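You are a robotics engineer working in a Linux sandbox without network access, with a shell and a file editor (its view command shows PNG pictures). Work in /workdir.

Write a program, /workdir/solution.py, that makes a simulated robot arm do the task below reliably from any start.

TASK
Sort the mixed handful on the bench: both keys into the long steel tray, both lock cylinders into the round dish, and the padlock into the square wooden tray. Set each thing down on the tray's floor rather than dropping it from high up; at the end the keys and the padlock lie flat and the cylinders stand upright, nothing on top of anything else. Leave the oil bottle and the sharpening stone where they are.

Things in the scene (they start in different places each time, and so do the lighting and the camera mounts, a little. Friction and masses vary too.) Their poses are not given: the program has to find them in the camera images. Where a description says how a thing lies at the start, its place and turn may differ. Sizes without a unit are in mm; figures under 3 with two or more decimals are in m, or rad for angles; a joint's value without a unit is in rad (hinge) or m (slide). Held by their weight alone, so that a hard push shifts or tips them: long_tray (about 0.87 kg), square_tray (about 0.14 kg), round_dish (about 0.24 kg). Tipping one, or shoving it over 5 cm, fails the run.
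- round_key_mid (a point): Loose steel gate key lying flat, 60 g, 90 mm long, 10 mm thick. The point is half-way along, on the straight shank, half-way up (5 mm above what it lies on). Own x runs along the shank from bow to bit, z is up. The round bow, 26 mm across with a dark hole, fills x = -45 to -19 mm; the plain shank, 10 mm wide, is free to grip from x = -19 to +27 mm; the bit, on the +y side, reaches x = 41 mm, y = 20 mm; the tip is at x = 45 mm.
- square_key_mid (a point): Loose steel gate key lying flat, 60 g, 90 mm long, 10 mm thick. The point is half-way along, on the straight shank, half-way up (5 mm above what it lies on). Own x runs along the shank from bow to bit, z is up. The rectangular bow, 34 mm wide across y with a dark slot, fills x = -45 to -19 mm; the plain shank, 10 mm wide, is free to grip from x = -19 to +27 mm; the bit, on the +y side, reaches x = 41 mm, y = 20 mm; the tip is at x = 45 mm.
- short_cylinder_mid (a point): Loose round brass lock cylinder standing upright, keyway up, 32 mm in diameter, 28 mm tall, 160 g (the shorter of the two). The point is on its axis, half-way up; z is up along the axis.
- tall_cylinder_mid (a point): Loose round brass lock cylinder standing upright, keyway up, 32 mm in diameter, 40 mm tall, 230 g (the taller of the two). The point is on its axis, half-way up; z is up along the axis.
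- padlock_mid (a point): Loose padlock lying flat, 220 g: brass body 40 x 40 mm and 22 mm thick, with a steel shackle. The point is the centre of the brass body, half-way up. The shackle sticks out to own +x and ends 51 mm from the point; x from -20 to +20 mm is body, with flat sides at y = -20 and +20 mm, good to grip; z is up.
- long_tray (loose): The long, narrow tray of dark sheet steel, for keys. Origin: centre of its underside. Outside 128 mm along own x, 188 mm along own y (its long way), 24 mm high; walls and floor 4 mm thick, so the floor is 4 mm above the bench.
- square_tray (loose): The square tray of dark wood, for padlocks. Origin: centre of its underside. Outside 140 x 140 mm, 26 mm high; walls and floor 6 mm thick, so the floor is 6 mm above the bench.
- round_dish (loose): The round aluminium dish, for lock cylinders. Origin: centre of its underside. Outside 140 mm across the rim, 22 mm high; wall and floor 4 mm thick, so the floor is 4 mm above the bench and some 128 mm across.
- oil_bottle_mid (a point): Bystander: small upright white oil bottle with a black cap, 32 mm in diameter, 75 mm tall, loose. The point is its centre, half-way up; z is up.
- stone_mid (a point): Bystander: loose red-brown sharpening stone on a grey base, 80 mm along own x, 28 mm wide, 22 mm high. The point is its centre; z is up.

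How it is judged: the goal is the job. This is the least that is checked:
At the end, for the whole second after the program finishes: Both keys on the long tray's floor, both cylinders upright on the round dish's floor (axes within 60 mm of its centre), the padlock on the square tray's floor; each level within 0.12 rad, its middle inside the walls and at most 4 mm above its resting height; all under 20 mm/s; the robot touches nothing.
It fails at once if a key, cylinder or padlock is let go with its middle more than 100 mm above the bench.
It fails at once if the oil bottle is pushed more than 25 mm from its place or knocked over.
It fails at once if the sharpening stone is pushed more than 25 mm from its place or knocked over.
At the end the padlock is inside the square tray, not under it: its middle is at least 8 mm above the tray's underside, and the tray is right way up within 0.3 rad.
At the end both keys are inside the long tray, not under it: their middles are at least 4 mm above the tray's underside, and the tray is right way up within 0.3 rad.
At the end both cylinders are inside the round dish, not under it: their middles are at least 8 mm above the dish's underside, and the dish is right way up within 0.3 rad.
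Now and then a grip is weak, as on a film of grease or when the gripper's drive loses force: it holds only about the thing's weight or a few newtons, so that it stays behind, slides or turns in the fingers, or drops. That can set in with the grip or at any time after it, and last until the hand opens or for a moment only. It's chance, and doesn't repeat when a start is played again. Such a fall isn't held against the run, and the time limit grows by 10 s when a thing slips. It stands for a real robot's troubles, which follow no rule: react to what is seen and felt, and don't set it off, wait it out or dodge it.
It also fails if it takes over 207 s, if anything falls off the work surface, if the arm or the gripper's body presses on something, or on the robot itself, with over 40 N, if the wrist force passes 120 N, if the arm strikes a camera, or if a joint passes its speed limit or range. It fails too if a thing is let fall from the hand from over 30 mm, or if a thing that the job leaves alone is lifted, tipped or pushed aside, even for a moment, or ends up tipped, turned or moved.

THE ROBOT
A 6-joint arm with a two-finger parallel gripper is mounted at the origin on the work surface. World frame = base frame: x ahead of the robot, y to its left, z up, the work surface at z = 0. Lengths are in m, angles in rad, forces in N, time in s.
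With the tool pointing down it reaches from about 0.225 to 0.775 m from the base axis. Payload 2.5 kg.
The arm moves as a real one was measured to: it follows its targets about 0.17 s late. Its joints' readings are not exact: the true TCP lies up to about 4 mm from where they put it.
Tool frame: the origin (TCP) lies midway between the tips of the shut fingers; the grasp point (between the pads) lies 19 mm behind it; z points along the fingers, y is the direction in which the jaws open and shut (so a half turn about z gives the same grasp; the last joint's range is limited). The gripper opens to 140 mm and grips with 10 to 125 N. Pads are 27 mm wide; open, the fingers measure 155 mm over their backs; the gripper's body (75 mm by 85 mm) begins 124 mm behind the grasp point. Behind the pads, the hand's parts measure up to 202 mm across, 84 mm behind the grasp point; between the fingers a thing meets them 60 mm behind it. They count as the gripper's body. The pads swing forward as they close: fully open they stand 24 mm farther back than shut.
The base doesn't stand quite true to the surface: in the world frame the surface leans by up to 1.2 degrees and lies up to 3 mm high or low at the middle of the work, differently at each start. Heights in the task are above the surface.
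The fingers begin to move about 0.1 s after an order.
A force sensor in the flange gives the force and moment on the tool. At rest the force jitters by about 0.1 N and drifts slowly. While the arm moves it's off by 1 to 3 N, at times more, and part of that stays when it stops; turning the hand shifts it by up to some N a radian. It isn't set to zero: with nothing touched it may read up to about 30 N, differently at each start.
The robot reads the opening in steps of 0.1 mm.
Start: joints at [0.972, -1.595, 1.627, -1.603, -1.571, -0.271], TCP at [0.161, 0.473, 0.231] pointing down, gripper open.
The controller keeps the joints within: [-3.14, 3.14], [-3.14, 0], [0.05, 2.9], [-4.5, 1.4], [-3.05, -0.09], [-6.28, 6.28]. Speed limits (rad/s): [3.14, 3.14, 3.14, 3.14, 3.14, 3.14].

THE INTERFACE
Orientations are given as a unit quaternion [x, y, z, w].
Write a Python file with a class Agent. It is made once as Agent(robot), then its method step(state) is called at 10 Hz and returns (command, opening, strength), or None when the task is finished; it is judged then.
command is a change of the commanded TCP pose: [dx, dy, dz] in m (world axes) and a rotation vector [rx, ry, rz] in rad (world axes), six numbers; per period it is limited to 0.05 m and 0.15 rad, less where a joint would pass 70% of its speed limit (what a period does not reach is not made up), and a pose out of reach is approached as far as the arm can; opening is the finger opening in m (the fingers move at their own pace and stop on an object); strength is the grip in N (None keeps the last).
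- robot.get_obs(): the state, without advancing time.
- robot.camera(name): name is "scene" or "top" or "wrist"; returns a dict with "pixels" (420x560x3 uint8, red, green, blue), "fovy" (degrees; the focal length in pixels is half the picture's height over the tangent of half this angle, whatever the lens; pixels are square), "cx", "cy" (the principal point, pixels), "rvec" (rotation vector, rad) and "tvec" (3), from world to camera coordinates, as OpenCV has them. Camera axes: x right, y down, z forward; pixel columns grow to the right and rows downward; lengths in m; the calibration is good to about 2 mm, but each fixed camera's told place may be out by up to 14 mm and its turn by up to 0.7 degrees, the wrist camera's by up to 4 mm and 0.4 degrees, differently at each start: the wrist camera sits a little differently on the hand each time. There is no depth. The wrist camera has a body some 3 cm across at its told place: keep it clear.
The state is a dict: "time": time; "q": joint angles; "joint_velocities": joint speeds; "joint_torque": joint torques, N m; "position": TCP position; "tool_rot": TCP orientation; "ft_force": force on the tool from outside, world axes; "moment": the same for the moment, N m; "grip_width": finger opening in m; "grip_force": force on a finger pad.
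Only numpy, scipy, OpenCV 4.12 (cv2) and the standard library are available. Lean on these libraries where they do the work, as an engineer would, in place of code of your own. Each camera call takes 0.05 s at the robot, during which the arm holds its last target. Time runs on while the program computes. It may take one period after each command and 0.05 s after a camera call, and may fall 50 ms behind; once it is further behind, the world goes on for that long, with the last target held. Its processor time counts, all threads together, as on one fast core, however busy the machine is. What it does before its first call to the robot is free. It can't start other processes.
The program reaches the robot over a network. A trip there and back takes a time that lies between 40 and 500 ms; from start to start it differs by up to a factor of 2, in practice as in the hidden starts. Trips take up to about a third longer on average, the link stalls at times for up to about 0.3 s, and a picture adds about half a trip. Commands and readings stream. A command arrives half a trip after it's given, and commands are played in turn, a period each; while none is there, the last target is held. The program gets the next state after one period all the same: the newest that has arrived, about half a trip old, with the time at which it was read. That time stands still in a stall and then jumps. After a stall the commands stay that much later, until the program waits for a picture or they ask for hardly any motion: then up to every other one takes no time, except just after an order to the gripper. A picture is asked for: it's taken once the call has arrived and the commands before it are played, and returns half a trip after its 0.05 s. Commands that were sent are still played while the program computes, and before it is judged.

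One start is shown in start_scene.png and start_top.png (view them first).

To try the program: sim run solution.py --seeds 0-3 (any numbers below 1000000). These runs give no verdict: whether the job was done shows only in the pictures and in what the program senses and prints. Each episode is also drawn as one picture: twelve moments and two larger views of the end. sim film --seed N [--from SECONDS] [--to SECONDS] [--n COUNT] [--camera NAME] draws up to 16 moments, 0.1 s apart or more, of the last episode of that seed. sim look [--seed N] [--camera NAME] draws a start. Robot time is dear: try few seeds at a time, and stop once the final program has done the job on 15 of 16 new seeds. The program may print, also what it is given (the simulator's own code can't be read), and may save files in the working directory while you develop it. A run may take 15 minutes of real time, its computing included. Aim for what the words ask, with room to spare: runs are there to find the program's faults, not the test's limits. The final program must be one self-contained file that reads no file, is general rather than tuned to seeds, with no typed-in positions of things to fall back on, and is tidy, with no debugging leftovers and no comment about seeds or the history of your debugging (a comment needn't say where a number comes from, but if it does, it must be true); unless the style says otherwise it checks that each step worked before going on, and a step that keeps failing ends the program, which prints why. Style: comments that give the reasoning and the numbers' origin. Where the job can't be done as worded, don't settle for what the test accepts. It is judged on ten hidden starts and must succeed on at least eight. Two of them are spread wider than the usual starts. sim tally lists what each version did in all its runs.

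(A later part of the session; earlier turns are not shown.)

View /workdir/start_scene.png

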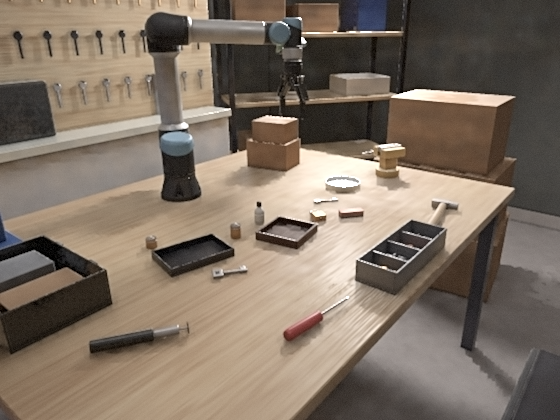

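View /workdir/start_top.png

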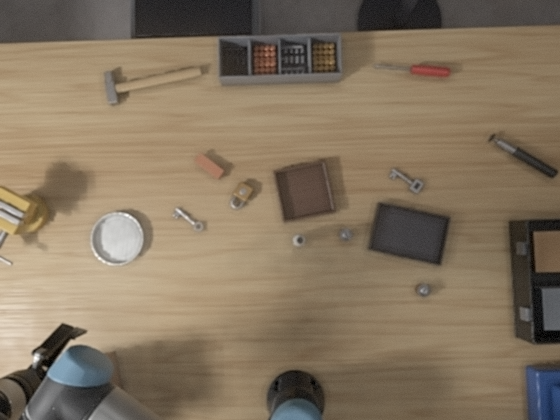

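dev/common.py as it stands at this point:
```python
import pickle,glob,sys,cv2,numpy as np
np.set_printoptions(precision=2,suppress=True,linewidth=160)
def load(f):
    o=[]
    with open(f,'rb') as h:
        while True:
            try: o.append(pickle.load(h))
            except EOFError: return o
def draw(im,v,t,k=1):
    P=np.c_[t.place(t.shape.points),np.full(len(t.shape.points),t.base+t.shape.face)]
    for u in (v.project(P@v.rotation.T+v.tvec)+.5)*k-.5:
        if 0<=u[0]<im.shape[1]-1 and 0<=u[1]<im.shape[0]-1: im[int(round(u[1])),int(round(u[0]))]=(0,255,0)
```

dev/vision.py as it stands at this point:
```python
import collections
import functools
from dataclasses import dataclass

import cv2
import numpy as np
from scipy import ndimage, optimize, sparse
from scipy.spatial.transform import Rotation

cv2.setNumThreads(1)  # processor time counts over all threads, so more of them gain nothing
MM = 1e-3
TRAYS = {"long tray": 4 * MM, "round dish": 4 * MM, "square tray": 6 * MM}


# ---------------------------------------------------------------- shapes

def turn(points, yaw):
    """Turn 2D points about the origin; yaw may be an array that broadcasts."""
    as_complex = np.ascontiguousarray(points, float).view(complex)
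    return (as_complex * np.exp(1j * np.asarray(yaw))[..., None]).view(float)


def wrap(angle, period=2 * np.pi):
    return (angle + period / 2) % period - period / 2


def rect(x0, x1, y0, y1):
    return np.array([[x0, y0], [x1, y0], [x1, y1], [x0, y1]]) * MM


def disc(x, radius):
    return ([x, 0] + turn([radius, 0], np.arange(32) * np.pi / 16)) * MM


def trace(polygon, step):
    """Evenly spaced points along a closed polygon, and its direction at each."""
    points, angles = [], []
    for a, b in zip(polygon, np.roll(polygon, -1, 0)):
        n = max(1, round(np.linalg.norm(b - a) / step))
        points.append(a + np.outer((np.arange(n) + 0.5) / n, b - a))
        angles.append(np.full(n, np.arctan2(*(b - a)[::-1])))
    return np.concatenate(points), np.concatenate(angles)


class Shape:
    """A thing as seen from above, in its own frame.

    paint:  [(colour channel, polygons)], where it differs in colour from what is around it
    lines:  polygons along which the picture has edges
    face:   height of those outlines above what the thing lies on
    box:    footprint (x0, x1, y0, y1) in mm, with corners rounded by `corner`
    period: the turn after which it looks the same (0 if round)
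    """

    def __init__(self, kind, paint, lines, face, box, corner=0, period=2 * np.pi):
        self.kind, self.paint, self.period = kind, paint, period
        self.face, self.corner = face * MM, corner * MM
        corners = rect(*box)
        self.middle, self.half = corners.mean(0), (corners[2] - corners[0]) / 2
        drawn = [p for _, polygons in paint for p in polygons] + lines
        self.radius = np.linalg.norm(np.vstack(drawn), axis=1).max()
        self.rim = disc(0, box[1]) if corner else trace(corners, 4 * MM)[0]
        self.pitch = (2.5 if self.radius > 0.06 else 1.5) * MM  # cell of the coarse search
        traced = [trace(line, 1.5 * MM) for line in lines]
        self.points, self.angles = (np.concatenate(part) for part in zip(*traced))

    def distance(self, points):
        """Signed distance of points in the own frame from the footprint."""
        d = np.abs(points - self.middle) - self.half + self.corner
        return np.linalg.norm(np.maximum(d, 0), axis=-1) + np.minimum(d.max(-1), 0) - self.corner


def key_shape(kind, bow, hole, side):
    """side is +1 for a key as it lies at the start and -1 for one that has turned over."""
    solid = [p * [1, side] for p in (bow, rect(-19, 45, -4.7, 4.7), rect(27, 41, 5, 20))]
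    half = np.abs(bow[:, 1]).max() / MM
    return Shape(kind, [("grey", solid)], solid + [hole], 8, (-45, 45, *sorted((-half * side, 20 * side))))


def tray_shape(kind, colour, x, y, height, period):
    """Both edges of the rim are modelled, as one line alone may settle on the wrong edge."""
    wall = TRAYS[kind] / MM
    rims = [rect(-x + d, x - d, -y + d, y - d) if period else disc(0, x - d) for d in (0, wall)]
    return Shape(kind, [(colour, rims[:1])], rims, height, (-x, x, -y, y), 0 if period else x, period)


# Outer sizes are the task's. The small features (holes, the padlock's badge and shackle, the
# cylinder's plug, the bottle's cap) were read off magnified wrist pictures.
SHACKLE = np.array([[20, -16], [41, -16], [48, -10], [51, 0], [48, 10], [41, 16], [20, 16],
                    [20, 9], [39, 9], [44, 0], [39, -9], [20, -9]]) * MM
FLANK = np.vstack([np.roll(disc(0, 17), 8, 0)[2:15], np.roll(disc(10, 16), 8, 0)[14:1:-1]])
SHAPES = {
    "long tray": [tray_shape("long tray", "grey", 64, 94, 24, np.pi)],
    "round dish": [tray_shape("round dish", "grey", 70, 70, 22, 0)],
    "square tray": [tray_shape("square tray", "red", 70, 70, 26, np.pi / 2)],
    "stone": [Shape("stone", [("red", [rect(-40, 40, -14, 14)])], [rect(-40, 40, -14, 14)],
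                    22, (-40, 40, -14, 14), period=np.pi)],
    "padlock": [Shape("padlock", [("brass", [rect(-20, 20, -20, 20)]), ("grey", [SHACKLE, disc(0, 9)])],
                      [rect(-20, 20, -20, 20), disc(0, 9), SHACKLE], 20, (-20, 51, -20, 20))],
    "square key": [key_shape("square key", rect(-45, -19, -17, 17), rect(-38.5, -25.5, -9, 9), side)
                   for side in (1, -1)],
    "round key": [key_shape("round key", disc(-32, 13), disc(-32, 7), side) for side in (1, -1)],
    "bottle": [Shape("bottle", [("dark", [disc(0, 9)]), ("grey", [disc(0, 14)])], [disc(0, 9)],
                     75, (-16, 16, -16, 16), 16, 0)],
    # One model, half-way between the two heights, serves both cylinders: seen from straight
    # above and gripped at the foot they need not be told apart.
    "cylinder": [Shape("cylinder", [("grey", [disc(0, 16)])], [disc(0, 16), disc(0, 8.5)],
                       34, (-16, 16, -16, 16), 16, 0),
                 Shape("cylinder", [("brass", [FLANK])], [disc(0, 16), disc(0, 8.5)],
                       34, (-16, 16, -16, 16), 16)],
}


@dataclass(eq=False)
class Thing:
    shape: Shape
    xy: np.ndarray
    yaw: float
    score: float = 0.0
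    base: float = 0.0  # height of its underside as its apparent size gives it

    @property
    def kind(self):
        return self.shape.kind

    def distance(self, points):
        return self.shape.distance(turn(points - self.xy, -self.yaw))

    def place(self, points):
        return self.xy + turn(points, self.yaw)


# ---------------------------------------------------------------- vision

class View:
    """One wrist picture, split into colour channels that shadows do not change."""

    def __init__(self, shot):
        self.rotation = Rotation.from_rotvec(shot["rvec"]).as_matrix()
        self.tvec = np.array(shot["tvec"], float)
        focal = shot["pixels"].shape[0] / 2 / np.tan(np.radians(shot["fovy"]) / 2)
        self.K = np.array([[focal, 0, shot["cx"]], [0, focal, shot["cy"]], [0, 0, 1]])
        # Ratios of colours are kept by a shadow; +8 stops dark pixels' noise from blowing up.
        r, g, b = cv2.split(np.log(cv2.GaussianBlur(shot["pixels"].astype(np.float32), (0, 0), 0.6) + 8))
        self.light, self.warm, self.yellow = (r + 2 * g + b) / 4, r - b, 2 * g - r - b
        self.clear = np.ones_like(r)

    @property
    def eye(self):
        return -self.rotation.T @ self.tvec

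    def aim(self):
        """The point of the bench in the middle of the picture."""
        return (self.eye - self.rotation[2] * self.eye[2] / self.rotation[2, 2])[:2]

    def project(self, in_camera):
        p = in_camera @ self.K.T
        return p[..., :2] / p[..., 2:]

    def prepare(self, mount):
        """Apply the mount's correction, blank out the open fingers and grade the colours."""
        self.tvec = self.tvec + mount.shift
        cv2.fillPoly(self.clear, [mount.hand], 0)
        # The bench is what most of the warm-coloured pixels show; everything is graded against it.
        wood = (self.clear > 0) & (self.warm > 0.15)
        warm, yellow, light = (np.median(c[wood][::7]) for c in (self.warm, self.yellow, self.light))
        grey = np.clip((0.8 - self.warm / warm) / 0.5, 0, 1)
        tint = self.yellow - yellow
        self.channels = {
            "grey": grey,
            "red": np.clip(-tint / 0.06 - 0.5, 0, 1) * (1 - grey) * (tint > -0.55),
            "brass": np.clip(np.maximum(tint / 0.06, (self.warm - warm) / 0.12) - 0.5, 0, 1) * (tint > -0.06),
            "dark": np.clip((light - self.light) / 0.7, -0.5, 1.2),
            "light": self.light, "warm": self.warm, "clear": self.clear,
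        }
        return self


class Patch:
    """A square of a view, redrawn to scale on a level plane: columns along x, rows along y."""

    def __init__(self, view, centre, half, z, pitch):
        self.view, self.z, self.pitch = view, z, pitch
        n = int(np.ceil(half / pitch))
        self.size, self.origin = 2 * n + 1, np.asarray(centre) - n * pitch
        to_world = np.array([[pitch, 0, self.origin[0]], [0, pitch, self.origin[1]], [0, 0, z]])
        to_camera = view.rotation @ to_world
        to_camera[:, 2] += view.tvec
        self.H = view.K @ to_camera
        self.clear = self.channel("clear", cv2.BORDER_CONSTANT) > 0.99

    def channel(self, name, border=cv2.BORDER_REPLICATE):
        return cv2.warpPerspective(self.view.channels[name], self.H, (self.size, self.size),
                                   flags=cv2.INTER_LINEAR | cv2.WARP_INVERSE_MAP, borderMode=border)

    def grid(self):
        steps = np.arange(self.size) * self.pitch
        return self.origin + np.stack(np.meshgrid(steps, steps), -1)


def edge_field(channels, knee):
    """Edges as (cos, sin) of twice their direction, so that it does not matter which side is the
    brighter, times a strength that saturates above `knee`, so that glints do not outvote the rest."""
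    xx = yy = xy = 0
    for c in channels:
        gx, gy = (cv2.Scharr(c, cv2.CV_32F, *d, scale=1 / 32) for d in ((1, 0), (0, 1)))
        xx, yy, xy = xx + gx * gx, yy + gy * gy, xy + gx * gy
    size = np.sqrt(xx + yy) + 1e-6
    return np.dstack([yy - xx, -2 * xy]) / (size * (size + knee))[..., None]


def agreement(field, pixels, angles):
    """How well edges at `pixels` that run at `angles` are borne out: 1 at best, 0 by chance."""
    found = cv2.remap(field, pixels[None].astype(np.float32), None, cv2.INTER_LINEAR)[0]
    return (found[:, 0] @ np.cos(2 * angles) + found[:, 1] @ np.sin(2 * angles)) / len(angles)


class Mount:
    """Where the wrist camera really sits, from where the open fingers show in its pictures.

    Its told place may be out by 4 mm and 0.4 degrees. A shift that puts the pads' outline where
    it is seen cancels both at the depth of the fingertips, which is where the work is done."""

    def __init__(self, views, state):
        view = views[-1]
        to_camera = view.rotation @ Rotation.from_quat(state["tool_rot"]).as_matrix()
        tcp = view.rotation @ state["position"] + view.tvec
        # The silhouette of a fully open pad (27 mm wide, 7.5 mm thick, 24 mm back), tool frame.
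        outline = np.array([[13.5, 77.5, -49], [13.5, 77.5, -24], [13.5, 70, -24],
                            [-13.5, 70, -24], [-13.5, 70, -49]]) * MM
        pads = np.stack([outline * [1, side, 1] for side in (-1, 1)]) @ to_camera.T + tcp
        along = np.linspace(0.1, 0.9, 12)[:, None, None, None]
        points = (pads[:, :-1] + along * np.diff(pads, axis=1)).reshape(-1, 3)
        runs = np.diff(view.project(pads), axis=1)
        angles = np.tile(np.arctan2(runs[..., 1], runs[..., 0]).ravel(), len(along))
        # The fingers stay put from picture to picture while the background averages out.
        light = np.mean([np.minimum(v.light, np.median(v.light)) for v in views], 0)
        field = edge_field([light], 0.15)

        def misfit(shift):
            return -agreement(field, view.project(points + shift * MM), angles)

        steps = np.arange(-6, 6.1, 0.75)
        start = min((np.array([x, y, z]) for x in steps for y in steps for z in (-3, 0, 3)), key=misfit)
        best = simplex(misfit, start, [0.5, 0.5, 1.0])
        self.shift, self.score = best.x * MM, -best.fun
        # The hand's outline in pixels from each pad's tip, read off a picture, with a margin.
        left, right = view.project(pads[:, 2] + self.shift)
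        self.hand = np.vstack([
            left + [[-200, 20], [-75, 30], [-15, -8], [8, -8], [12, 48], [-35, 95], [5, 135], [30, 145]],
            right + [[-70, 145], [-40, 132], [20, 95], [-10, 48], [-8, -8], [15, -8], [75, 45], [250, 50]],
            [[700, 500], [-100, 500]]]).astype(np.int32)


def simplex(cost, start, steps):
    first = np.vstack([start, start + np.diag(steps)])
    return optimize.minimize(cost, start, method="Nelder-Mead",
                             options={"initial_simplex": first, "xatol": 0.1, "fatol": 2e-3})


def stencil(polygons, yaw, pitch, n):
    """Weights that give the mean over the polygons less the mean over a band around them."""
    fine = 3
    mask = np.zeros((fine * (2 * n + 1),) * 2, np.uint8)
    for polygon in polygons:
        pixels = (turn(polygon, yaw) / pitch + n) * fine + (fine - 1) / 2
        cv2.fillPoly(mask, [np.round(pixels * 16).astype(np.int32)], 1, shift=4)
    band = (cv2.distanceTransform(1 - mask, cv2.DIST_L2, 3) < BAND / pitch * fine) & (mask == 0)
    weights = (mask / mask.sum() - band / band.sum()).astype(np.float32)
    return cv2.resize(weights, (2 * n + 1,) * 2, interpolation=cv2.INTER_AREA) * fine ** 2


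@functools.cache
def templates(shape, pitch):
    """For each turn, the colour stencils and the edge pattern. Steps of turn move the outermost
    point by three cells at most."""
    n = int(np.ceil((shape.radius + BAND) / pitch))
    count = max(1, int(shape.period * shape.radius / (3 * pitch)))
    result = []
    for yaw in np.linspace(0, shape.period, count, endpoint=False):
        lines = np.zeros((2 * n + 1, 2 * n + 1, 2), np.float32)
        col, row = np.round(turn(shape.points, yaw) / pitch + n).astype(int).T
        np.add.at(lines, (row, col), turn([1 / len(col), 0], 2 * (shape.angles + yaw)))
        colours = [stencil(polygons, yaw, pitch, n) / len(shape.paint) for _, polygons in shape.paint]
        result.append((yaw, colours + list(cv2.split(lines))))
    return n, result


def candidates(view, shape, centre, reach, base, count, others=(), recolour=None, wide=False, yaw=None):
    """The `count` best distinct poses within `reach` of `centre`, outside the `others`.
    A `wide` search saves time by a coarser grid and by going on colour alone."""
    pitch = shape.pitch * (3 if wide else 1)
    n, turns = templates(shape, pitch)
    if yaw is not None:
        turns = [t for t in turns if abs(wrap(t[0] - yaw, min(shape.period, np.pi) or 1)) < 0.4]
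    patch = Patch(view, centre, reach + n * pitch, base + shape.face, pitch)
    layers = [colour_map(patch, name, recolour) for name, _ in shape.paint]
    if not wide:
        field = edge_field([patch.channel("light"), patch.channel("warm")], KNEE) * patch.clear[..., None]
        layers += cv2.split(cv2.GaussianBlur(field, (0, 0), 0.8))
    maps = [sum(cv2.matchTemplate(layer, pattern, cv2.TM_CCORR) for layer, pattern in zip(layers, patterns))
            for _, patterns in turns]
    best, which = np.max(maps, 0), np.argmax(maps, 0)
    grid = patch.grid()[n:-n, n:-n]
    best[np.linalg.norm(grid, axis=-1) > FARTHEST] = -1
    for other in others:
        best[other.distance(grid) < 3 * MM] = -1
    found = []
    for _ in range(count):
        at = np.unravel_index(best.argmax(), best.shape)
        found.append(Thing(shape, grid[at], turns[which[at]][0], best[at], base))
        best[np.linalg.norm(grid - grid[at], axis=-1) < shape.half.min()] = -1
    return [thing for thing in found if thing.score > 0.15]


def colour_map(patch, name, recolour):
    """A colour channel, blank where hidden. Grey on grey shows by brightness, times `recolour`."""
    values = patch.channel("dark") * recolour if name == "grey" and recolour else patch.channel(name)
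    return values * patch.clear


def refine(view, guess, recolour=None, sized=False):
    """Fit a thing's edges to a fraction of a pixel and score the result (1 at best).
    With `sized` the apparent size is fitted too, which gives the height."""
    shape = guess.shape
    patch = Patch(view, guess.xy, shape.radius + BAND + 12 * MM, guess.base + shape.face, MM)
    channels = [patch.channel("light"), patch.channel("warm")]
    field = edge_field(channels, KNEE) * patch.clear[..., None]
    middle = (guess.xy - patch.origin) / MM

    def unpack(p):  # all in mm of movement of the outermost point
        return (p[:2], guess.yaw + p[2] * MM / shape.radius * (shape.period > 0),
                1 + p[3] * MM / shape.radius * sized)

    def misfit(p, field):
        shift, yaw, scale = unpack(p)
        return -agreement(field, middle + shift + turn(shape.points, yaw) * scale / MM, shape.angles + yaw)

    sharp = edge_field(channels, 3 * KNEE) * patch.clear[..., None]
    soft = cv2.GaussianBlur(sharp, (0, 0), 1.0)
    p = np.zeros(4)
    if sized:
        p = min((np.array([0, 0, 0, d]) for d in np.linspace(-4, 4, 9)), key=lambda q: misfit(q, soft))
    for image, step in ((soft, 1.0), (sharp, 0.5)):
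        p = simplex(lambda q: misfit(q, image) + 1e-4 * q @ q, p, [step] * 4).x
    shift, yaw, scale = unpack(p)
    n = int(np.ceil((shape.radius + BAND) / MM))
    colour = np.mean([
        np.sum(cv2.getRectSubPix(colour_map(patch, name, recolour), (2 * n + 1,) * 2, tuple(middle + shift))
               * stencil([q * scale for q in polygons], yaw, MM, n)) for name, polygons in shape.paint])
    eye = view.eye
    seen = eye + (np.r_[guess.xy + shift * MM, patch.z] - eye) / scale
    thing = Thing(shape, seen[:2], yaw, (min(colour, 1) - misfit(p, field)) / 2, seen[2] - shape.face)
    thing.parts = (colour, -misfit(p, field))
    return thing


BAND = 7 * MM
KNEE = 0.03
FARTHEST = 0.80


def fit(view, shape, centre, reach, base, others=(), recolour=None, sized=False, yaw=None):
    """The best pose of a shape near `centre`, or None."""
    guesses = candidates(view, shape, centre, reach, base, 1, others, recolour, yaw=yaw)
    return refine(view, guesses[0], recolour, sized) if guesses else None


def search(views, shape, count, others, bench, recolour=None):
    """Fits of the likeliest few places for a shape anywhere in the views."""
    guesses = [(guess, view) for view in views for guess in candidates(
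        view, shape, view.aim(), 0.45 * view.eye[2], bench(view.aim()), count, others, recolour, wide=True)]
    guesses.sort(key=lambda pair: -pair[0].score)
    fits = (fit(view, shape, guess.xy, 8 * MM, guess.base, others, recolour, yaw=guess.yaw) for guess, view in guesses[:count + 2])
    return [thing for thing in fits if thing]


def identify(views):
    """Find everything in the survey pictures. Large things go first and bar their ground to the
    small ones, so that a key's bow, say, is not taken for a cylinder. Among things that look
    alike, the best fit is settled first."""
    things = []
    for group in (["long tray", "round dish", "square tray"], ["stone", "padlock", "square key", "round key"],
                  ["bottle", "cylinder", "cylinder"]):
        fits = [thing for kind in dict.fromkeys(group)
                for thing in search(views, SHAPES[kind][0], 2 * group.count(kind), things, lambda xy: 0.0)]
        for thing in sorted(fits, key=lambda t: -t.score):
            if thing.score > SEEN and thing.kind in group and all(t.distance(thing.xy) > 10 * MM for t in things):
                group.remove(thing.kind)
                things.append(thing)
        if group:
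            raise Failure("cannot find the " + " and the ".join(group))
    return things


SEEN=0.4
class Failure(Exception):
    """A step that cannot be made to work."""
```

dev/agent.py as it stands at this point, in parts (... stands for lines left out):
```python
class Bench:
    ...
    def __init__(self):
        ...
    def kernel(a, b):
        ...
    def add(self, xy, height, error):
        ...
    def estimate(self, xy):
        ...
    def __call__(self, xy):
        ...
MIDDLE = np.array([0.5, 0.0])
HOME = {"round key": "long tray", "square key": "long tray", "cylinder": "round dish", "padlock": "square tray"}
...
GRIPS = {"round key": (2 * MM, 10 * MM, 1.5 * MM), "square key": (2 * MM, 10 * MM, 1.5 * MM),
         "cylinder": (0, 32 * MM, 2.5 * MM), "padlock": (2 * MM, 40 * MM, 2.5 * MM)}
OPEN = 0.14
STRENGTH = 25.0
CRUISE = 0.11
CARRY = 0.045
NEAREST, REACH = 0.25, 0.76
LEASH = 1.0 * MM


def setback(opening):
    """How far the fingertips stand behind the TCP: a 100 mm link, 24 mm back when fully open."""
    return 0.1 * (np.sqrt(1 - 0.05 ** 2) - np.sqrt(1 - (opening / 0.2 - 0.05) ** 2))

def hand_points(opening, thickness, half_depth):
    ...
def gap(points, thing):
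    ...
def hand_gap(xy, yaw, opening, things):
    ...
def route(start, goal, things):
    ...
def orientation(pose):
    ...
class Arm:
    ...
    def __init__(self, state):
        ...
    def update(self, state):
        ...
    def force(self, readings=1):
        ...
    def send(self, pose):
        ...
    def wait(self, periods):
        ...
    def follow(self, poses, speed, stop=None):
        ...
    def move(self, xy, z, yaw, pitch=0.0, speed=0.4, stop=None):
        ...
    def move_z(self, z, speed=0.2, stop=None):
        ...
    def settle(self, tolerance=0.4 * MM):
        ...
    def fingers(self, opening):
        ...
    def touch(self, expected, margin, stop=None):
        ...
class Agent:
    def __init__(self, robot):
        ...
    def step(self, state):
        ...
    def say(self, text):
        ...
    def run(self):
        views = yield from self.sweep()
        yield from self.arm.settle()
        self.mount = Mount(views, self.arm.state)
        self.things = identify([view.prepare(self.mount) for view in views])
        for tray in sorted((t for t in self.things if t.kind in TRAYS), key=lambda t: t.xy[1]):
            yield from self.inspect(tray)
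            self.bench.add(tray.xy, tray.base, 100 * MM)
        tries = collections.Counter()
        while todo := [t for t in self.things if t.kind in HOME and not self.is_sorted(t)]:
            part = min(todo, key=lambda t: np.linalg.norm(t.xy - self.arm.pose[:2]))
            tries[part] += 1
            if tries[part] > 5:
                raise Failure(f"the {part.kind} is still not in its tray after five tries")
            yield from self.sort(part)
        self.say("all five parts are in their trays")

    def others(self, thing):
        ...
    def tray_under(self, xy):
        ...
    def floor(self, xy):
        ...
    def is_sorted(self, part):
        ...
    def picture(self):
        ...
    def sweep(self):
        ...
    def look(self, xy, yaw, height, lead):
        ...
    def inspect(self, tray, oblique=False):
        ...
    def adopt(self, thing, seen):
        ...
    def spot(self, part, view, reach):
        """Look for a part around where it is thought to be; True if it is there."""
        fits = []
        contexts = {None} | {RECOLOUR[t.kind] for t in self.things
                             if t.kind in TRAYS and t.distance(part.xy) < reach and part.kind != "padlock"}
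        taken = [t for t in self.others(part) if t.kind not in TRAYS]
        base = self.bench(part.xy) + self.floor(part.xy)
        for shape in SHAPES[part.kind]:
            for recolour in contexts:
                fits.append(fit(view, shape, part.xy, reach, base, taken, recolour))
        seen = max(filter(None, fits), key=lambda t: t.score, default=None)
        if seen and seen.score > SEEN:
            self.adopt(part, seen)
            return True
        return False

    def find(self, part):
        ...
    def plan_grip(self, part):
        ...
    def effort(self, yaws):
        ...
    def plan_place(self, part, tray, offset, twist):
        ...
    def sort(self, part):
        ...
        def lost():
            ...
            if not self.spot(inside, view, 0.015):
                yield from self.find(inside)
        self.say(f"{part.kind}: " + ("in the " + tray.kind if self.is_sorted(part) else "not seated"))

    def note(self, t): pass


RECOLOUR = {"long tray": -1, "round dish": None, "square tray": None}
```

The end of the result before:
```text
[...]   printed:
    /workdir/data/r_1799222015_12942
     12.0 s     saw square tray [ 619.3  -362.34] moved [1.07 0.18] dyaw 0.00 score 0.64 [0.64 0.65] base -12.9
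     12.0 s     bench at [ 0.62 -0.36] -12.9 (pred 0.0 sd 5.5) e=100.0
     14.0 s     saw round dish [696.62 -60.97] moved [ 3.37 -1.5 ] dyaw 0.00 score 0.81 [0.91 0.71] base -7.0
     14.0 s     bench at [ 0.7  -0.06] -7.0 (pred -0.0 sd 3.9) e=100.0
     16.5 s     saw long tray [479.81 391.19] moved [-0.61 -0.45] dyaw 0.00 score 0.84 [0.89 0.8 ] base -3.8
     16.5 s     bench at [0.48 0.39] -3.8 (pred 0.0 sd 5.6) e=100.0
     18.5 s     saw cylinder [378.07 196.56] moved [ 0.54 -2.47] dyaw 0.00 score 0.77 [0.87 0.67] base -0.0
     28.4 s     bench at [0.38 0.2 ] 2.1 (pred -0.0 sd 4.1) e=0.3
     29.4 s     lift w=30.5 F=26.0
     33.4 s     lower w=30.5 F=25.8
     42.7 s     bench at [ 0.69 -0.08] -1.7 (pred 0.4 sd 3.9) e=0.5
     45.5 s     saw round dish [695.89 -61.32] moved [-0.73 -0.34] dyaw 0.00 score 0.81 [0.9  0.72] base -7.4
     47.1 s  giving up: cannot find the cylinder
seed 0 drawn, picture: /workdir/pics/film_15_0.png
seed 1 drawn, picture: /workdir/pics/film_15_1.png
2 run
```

```bash
cd /workdir; cat > dev/t3.py <<'E'
import sys; sys.path.insert(0,'dev')
from common import *
from vision import *
rows=[]
for f in sorted(glob.glob('data/r_1799222*.pics')):
    P=load(f); V=[View(c) for n,c,s in P]; m=Mount(V[:5],dict(position=np.array([.5,-.48,.38]),tool_rot=Rotation.from_euler('ZYX',[np.pi/2,0,np.pi]).as_quat()))
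    v=V[-2].prepare(m); s=np.s_[150:330,170:350]
    g=lambda a: cv2.applyColorMap(np.clip(a*255,0,255).astype(np.uint8),cv2.COLORMAP_TURBO)
    rows.append(np.hstack([cv2.resize(i[s],None,fx=3,fy=3,interpolation=cv2.INTER_CUBIC) for i in (P[-2][1]['pixels'][:,:,::-1],g(v.warm+.1),g(v.channels['brass']))]))
cv2.imwrite('m1.png',np.vstack(rows))
E
python3 dev/t3.py
```

View /workdir/m1.png

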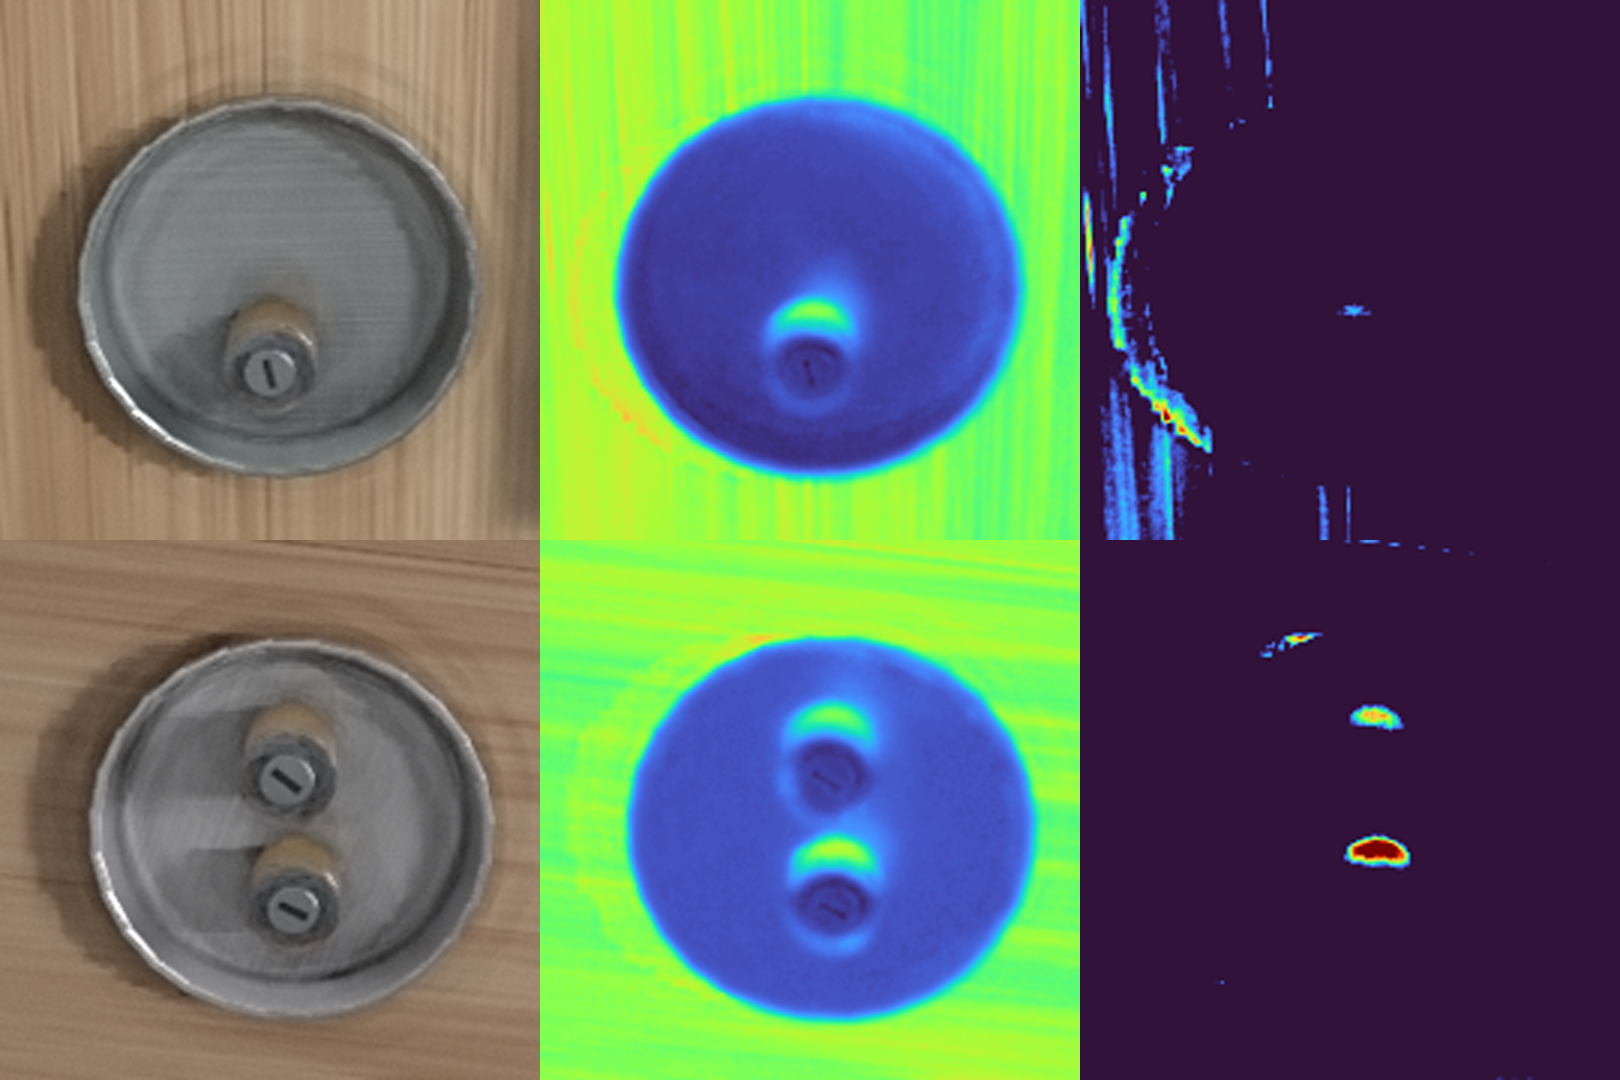

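```bash
cd /workdir; python3 - <<'E'
s=open('dev/vision.py').read()
a=s.index("def colour_map"); b=s.index("def refine")
s=s[:a]+'''def colour_map(patch, name, tray):
    """The channel in which a colour stands out from the bench, or from `tray`; blank where hidden."""
    return patch.channel(PALETTES.get((tray and tray.kind, name), name)) * patch.clear


PALETTES = {("long tray", "grey"): "bright", ("long tray", "brass"): "tinted",
            ("round dish", "grey"): "dark", ("round dish", "brass"): "tinted"}


'''+s[b:]
s=s.replace("recolour","tray")
s=s.replace('''            "light": self.light,''','''            "bright": np.clip((self.light - light) / 0.5, -3, 0.5),
            "tinted": np.clip(self.warm / warm, 0, 1),
            "light": self.light,''')
s=s.replace("    for other in others:\n        best","    if tray:\n        best[tray.distance(grid) > 0] = -1\n    for other in others:\n        best")
open('dev/vision.py','w').write(s)
s=open('dev/agent.py').read()
s=s.replace("            self.bench.add(tray.xy, tray.base, 100 * MM)\n","")
a=s.index("        contexts = {None}"); b=s.index("        taken = ")
s=s[:a]+"        contexts = [None] + [t for t in self.things if t.kind in TRAYS and t.distance(part.xy) < reach]\n"+s[b:]
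s=s[:s.index("RECOLOUR = ")]
s=s.replace("LEASH = 1.0","LEASH = 1.3")
open('dev/agent.py','w').write(s)
E
cat dev/vision.py dev/agent.py dev/log.py > dev/run.py; sim run dev/run.py --seeds 1-4
```

```text
seed 1: ran (124.82 s, 2.18 s of it while the program computed)
  peaks (forces smoothed over 0.04 s; joint_speed as a share of its limit): {'wrist_N': 31.11, 'joint_speed': 0.37}
  printed:
    /workdir/data/r_1799222197_14541
     12.0 s     saw square tray [ 619.32 -362.33] moved [1.08 0.19] dyaw 0.00 score 0.65 [0.64 0.65] base -13.1
     14.1 s     saw round dish [696.57 -60.97] moved [ 3.32 -1.49] dyaw 0.00 score 0.81 [0.91 0.71] base -6.9
     16.5 s     saw long tray [479.76 391.2 ] moved [-0.66 -0.44] dyaw -0.00 score 0.84 [0.89 0.8 ] base -3.8
     18.5 s     saw cylinder [377.99 196.57] moved [ 0.46 -2.46] dyaw 0.00 score 0.77 [0.87 0.67] base 0.0
     27.1 s     bench at [0.38 0.2 ] 2.1 (pred 0.0 sd 4.1) e=0.3
     28.1 s     lift w=30.5 F=25.9
     32.0 s     lower w=30.5 F=25.8
     40.1 s     bench at [ 0.69 -0.08] -1.7 (pred 0.4 sd 3.9) e=0.5
     42.8 s     saw round dish [695.94 -61.21] moved [-0.63 -0.24] dyaw 0.00 score 0.81 [0.9  0.72] base -7.0
     42.8 s     saw cylinder [692.97 -80.91] moved [0.4  4.06] dyaw 0.00 score 0.52 [0.49 0.56] base 2.3
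     42.8 s  cylinder: in the round dish
     44.5 s     saw round key [550.67  79.11] moved [-0.62 -0.01] dyaw 0.00 score 0.73 [0.8  0.66] base 0.3
     49.8 s     bench at [0.55 0.08] -0.4 (pred 0.3 sd 0.5) e=0.3
     50.7 s     lift w=8.2 F=26.4
     53.5 s     lower w=8.2 F=26.2
     58.9 s     bench at [0.51 0.37] 0.4 (pred 0.9 sd 2.2) e=0.5
     61.3 s     saw long tray [480.31 391.16] moved [ 0.55 -0.04] dyaw -0.00 score 0.84 [0.89 0.8 ] base -3.8
     61.3 s     saw round key [508.92 369.32] moved [-0.53  0.01] dyaw 0.00 score 0.88 [1.36 0.77] base 4.4
     61.3 s  round key: in the long tray
     64.2 s     saw cylinder [493.99 -85.23] moved [-0.61 -0.98] dyaw 0.00 score 0.82 [0.88 0.76] base 0.5
     69.1 s     bench at [ 0.49 -0.09] 0.7 (pred 0.5 sd 0.7) e=0.3
     70.0 s     lift w=30.8 F=25.7
     72.2 s     lower w=30.8 F=25.4
     75.0 s     bench at [ 0.69 -0.03] -1.8 (pred -1.9 sd 0.4) e=0.5
     77.4 s     saw round dish [696.38 -61.13] moved [0.44 0.08] dyaw 0.00 score 0.82 [0.9  0.75] base -7.2
     77.4 s     saw cylinder [692.   -33.27] moved [ 0.06 -0.07] dyaw -0.00 score 0.50 [0.39 0.62] base 2.2
     77.4 s     saw cylinder [692.53 -80.98] moved [-0.45 -0.06] dyaw 0.36 score 0.52 [0.5  0.55] base 2.2
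     77.4 s  cylinder: in the round dish
     79.7 s     saw padlock [ 504.91 -262.96] moved [-0.11 -0.59] dyaw 0.00 score 0.64 [0.69 0.59] base 0.8
     84.8 s     bench at [ 0.5  -0.26] 1.0 (pred 0.8 sd 0.7) e=0.3
     85.6 s     lift w=38.8 F=25.6
     86.6 s  the padlock slipped out
     88.4 s     saw padlock [ 506.38 -261.18] moved [2.9  0.08] dyaw -0.00 score 0.63 [0.66 0.59] base 1.0
     90.1 s     saw padlock [ 506.58 -261.34] moved [ 0.2  -0.16] dyaw 0.01 score 0.65 [0.7 0.6] base 0.9
     94.6 s     bench at [ 0.51 -0.26] 1.0 (pred 1.0 sd 0.3) e=0.3
     95.6 s     lift w=38.8 F=25.3
     97.5 s     lower w=38.8 F=25.1
    100.4 s     bench at [ 0.62 -0.38] 0.1 (pred -0.3 sd 0.6) e=0.5
    102.8 s     saw square tray [ 617.2  -362.57] moved [-2.12 -0.25] dyaw 0.00 score 0.71 [0.75 0.67] base -3.5
    102.8 s     saw padlock [ 619.3  -377.05] moved [0.69 1.26] dyaw 0.00 score 0.72 [0.7  0.74] base 6.0
    102.8 s  padlock: in the square tray
    104.8 s     saw square key [ 480.27 -389.45] moved [-0.33 -0.36] dyaw -0.01 score 0.74 [0.85 0.62] base 1.6
    109.4 s     bench at [ 0.48 -0.39] 1.6 (pred 1.6 sd 0.4) e=0.3
    110.3 s     lift w=8.2 F=26.4
    115.4 s     lower w=9.2 F=11.0
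    122.1 s     saw long tray [480.33 391.13] moved [ 0.02 -0.03] dyaw -0.00 score 0.84 [0.89 0.8 ] base -3.7
    122.1 s     saw round key [509.26 369.36] moved [0.34 0.03] dyaw 0.00 score 0.87 [1.33 0.75] base 4.3
    122.1 s     saw square key [451.2  413.74] moved [0.57 0.69] dyaw -0.01 score 0.86 [1.13 0.72] base 5.0
    122.1 s  square key: in the long tray
    122.1 s  all five parts are in their trays
seed 2: ran (105.37 s, 1.88 s of it while the program computed)
  peaks (forces smoothed over 0.04 s; joint_speed as a share of its limit): {'wrist_N': 27.83, 'joint_speed': 0.39}
  printed:
    /workdir/data/r_1799222197_14545
     11.2 s     saw round dish [ 581.94 -356.7 ] moved [ 0.05 -0.86] dyaw 0.00 score 0.84 [0.91 0.77] base -10.4
     12.9 s     saw long tray [ 649.59 -121.61] moved [0.43 0.55] dyaw -0.00 score 0.87 [0.91 0.82] base -6.8
     15.2 s     saw square tray [554.54 339.5 ] moved [-0.16  1.22] dyaw 0.00 score 0.76 [0.85 0.66] base -0.6
     16.8 s     saw cylinder [531.11 189.55] moved [-1.27 -0.61] dyaw 0.00 score 0.83 [0.9  0.76] base -0.0
     23.7 s     bench at [0.53 0.19] 2.8 (pred 0.0 sd 3.8) e=0.3
     24.6 s     lift w=30.8 F=25.6
     28.5 s     lower w=30.8 F=25.5
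     38.0 s     bench at [ 0.58 -0.38] -4.3 (pred -0.2 sd 5.6) e=0.5
     40.7 s     saw round dish [ 580.99 -357.48] moved [-0.95 -0.77] dyaw 0.00 score 0.83 [0.88 0.78] base -11.4
     40.7 s     saw cylinder [ 577.9  -381.88] moved [-0.03 -1.17] dyaw -0.00 score 0.57 [0.49 0.64] base -0.3
     40.7 s  cylinder: in the round dish
     42.3 s     saw padlock [ 408.49 -277.32] moved [-4.    0.44] dyaw -0.01 score 0.68 [0.72 0.64] base -2.9
     49.0 s     bench at [ 0.41 -0.28] -4.3 (pred -2.9 sd 2.0) e=0.3
     49.7 s     lift w=38.8 F=24.9
     54.0 s     lower w=38.8 F=24.8
     56.7 s     bench at [0.56 0.35] 5.7 (pred 5.1 sd 0.7) e=0.5
     59.0 s     saw square tray [554.22 338.85] moved [-0.32 -0.65] dyaw 0.00 score 0.77 [0.75 0.78] base -0.6
     59.0 s     saw padlock [559.06 355.58] moved [0.93 0.49] dyaw -0.00 score 0.71 [0.71 0.71] base 11.5
     59.0 s  padlock: in the square tray
     60.7 s     saw square key [380.81 304.64] moved [ 0.3  -0.69] dyaw -0.00 score 0.76 [0.83 0.7 ] base 3.5
     65.5 s     bench at [0.38 0.31] 3.6 (pred 3.5 sd 0.8) e=0.3
     66.3 s     lift w=8.2 F=26.4
     69.5 s     lower w=7.6 F=31.0
     73.6 s     saw long tray [ 650.42 -119.5 ] moved [0.83 2.1 ] dyaw -0.00 score 0.89 [0.93 0.86] base -5.4
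     73.6 s     saw square key [660.37 -77.61] moved [1.7  0.94] dyaw 0.01 score 0.87 [1.81 0.75] base 4.1
     73.6 s  square key: in the long tray
     75.9 s     saw round key [537.45 -13.24] moved [-2.23  1.81] dyaw -0.01 score 0.75 [0.85 0.64] base 0.1
     80.5 s     bench at [ 0.54 -0.01] -0.1 (pred 0.2 sd 0.5) e=0.3
     81.4 s     lift w=8.2 F=26.3
     83.6 s     lower w=8.2 F=26.2
     86.3 s     bench at [ 0.64 -0.16] -0.6 (pred -1.2 sd 0.5) e=0.5
     88.5 s     saw long tray [ 650.42 -119.44] moved [-0.    0.06] dyaw -0.00 score 0.89 [0.92 0.85] base -5.7
     88.5 s     saw round key [ 642.11 -156.14] moved [0.   2.49] dyaw 0.01 score 0.88 [1.73 0.76] base 3.1
     88.5 s     saw square key [660.41 -77.55] moved [0.03 0.06] dyaw 0.00 score 0.87 [1.84 0.75] base 4.2
     88.5 s  round key: in the long tray
     90.7 s     saw cylinder [ 420.68 -172.07] moved [-3.54  0.95] dyaw 0.00 score 0.79 [0.87 0.7 ] base -2.9
     94.8 s     bench at [ 0.42 -0.17] -2.7 (pred -2.9 sd 0.3) e=0.3
     95.8 s     lift w=30.5 F=25.0
     98.1 s     lower w=30.5 F=24.9
    100.6 s     bench at [ 0.6  -0.34] -3.3 (pred -3.6 sd 0.4) e=0.5
    103.4 s     saw round dish [ 581.36 -354.27] moved [0.37 3.21] dyaw 0.00 score 0.83 [0.89 0.78] base -6.9
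    103.4 s     saw cylinder [ 594.53 -339.94] moved [-2.45 -2.46] dyaw -0.00 score 0.53 [0.56 0.51] base 0.5
    103.4 s     saw cylinder [ 579.6  -378.08] moved [1.69 3.8 ] dyaw 2.27 score 0.51 [0.53 0.49] base -0.2
    103.4 s  cylinder: in the round dish
    103.4 s  all five parts are in their trays
seed 3: ran (132.42 s, 2.22 s of it while the program computed)
  peaks (forces smoothed over 0.04 s; joint_speed as a share of its limit): {'wrist_N': 23.77, 'joint_speed': 0.5}
  printed:
    /workdir/data/r_1799222196_14544
     12.0 s     saw square tray [ 622.44 -322.26] moved [1.43 0.4 ] dyaw 0.00 score 0.80 [0.89 0.71] base -4.4
     14.4 s     saw round dish [620.41  95.96] moved [ 1.48 -0.7 ] dyaw 0.00 score 0.85 [0.92 0.78] base -2.8
     16.7 s     saw long tray [441.02 469.28] moved [-0.26 -1.94] dyaw -0.00 score 0.88 [0.93 0.84] base -3.6
     18.5 s     saw round key [328.77 335.92] moved [2.33 0.24] dyaw 0.01 score 0.74 [0.83 0.64] base 0.0
     31.5 s     bench at [0.33 0.33] -2.8 (pred 0.0 sd 5.5) e=0.3
     32.5 s     lift w=8.2 F=26.6
     33.4 s  the round key slipped out
     35.3 s     saw round key [328.69 336.48] moved [-1.39  2.02] dyaw 0.00 score 0.72 [0.82 0.62] base -2.7
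     37.0 s     saw round key [329.17 336.5 ] moved [0.48 0.02] dyaw -0.00 score 0.74 [0.84 0.65] base -2.8
     42.0 s     bench at [0.33 0.34] -2.8 (pred -2.7 sd 0.3) e=0.3
     43.0 s     lift w=8.2 F=26.5
     45.1 s     lower w=8.2 F=26.4
     48.0 s     bench at [0.47 0.44] 1.7 (pred -2.9 sd 2.1) e=0.5
     50.4 s     saw long tray [441.12 469.36] moved [0.1  0.08] dyaw -0.00 score 0.89 [0.93 0.84] base -3.8
     50.4 s     saw round key [465.31 442.67] moved [-0.87  0.35] dyaw -0.00 score 0.87 [1.19 0.74] base 5.4
     50.4 s  round key: in the long tray
     52.7 s     saw cylinder [598.38 264.4 ] moved [-0.46 -1.  ] dyaw 0.00 score 0.84 [0.89 0.79] base 3.0
     59.2 s     bench at [0.6  0.26] 3.1 (pred 3.0 sd 1.7) e=0.3
     60.2 s     lift w=30.9 F=24.6
     61.4 s  the cylinder slipped out
     63.3 s     saw cylinder [570.64 262.71] moved [-27.75  -1.7 ] dyaw 0.00 score 0.79 [0.88 0.7 ] base 3.1
     64.9 s     saw cylinder [571.36 262.63] moved [ 0.72 -0.08] dyaw 0.00 score 0.84 [0.89 0.78] base 2.4
     69.8 s     bench at [0.57 0.26] 2.5 (pred 2.5 sd 0.3) e=0.3
     70.9 s     lift w=30.9 F=24.7
     72.8 s     lower w=30.9 F=24.5
     75.9 s     bench at [0.62 0.12] 2.6 (pred 2.4 sd 0.6) e=0.5
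     78.4 s     saw round dish [619.87  94.94] moved [-0.53 -1.02] dyaw 0.00 score 0.81 [0.87 0.75] base -4.6
     78.4 s     saw cylinder [615.19 118.93] moved [-1.21 -1.03] dyaw 0.00 score 0.50 [0.4 0.6] base 6.5
     78.4 s  cylinder: in the round dish
     80.5 s     saw square key [557.3  -73.52] moved [ 1.34 -0.71] dyaw -0.01 score 0.77 [0.87 0.66] base -0.2
     86.4 s     bench at [ 0.56 -0.08] -0.2 (pred -0.1 sd 1.1) e=0.3
     87.3 s     lift w=8.2 F=26.3
     91.5 s     lower w=8.2 F=26.2
     94.4 s     bench at [0.42 0.49] 1.2 (pred 0.6 sd 0.5) e=0.5
     97.3 s     saw long tray [441.16 469.25] moved [ 0.04 -0.11] dyaw -0.00 score 0.88 [0.92 0.85] base -3.7
     97.3 s     saw square key [415.79 497.15] moved [-0.18  0.82] dyaw 0.00 score 0.88 [1.52 0.75] base 4.9
     97.3 s     saw round key [465.4 442.8] moved [0.08 0.13] dyaw 0.00 score 0.87 [1.2  0.75] base 5.6
     97.3 s  square key: in the long tray
    100.8 s     saw padlock [ 640.33 -186.73] moved [3.   0.48] dyaw 0.01 score 0.68 [0.71 0.65] base 0.8
    105.7 s     bench at [ 0.64 -0.19] 1.4 (pred 0.9 sd 0.6) e=0.3
    106.7 s     lift w=38.8 F=25.6
    108.5 s     lower w=38.8 F=25.4
    111.4 s     bench at [ 0.61 -0.32] 0.1 (pred -0.5 sd 0.6) e=0.5
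    113.8 s     saw square tray [ 628.76 -319.77] moved [6.32 2.49] dyaw 0.00 score 0.63 [0.48 0.79] base -16.3
    113.8 s     saw padlock [ 605.99 -318.46] moved [-0.68  1.1 ] dyaw 0.01 score 0.73 [0.73 0.73] base 5.8
    113.8 s  padlock: in the square tray
    115.7 s     saw cylinder [ 482.11 -356.17] moved [-0.04  2.8 ] dyaw 0.00 score 0.79 [0.87 0.72] base -3.4
    120.8 s     bench at [ 0.48 -0.36] -3.1 (pred -3.4 sd 0.7) e=0.3
    121.8 s     lift w=30.5 F=25.0
    124.9 s     lower w=30.5 F=24.8
    127.4 s     bench at [0.63 0.07] 2.8 (pred 2.4 sd 0.3) e=0.5
    130.2 s     saw round dish [620.9   95.32] moved [1.03 0.38] dyaw 0.00 score 0.82 [0.88 0.75] base -3.7
    130.2 s     saw cylinder [625.57  74.87] moved [-2.3   3.92] dyaw -0.00 score 0.49 [0.53 0.44] base 6.5
    130.2 s     saw cylinder [616.12 119.03] moved [0.92 0.1 ] dyaw 0.57 score 0.48 [0.36 0.61] base 6.5
    130.2 s  cylinder: in the round dish
    130.2 s  all five parts are in their trays
seed 4: ran (84.94 s, 1.39 s of it while the program computed)
  peaks (forces smoothed over 0.04 s; joint_speed as a share of its limit): {'wrist_N': 43.28, 'joint_speed': 0.52}
  printed:
    /workdir/data/r_1799222197_14543
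     11.1 s     saw round dish [ 512.81 -288.19] moved [-0.48 -0.39] dyaw 0.00 score 0.86 [0.91 0.8 ] base -0.4
     13.1 s     saw long tray [559.95  50.63] moved [ 0.65 -0.51] dyaw -0.00 score 0.86 [0.91 0.8 ] base -1.6
     15.2 s     saw square tray [483.64 440.63] moved [ 0.08 -0.73] dyaw -0.00 score 0.84 [0.89 0.78] base -1.6
     17.0 s     saw round key [556.07 259.75] moved [-1.98  0.39] dyaw 0.03 score 0.77 [0.88 0.67] base 0.0
     24.7 s     bench at [0.56 0.26] 2.4 (pred 0.0 sd 4.4) e=0.3
     25.6 s     lift w=8.2 F=26.4
     27.6 s     lower w=8.2 F=26.3
     30.9 s     bench at [0.54 0.08] 3.1 (pred 1.5 sd 1.5) e=0.5
     33.5 s     saw long tray [559.55  50.6 ] moved [-0.4  -0.03] dyaw -0.00 score 0.87 [0.92 0.81] base -1.2
     33.5 s     saw round key [543.03  83.68] moved [0.87 0.75] dyaw -0.00 score 0.89 [1.29 0.77] base 6.9
     33.5 s  round key: in the long tray
     35.8 s     saw cylinder [ 636.98 -176.41] moved [0.68 0.08] dyaw 0.00 score 0.81 [0.89 0.73] base 3.6
     41.9 s     bench at [ 0.64 -0.18] 3.3 (pred 3.6 sd 2.0) e=0.3
     42.7 s     lift w=30.5 F=25.4
     44.7 s     lower w=30.5 F=25.2
     47.7 s     bench at [ 0.5  -0.26] 4.9 (pred 3.5 sd 1.4) e=0.5
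     50.0 s     saw round dish [ 513.56 -288.41] moved [ 0.75 -0.22] dyaw 0.00 score 0.84 [0.9  0.77] base -1.4
     50.0 s     saw cylinder [ 504.66 -262.04] moved [-0.15  2.15] dyaw -0.00 score 0.42 [0.28 0.56] base 8.7
     50.0 s  cylinder: in the round dish
     51.5 s     saw padlock [ 426.53 -181.28] moved [-1.49 -1.29] dyaw -0.01 score 0.69 [0.72 0.65] base 4.9
     56.1 s     bench at [ 0.43 -0.18] 5.1 (pred 4.9 sd 0.7) e=0.3
     57.0 s     lift w=38.8 F=25.0
     61.1 s     lower w=38.8 F=25.0
     63.8 s     bench at [0.48 0.43] 2.9 (pred 2.3 sd 0.8) e=0.5
     66.2 s     saw square tray [483.37 440.52] moved [-0.28 -0.12] dyaw -0.00 score 0.78 [0.77 0.78] base -1.6
     66.2 s     saw padlock [482.06 425.77] moved [0.94 0.94] dyaw 0.02 score 0.72 [0.75 0.69] base 8.7
     66.2 s  padlock: in the square tray
     68.2 s     saw cylinder [381.33 241.03] moved [ 1.17 -0.92] dyaw 0.00 score 0.83 [0.89 0.77] base 4.0
     72.6 s     bench at [0.38 0.24] 4.1 (pred 4.0 sd 0.6) e=0.3
     73.5 s     lift w=30.9 F=24.8
     77.6 s     lower w=30.9 F=24.6
     81.4 s     saw round dish [ 512.33 -288.22] moved [-1.23  0.19] dyaw 0.00 score 0.82 [0.88 0.75] base -0.6
     81.4 s     saw cylinder [ 510.15 -314.45] moved [ 0.6  -2.05] dyaw 0.00 score 0.51 [0.45 0.58] base 8.9
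     83.0 s  giving up: cannot find the cylinder
seed 1 drawn, picture: /workdir/pics/film_19_1.png
seed 2 drawn, picture: /workdir/pics/film_19_2.png
seed 3 drawn, picture: /workdir/pics/film_19_3.png
seed 4 drawn, picture: /workdir/pics/film_19_4.png
4 run
```

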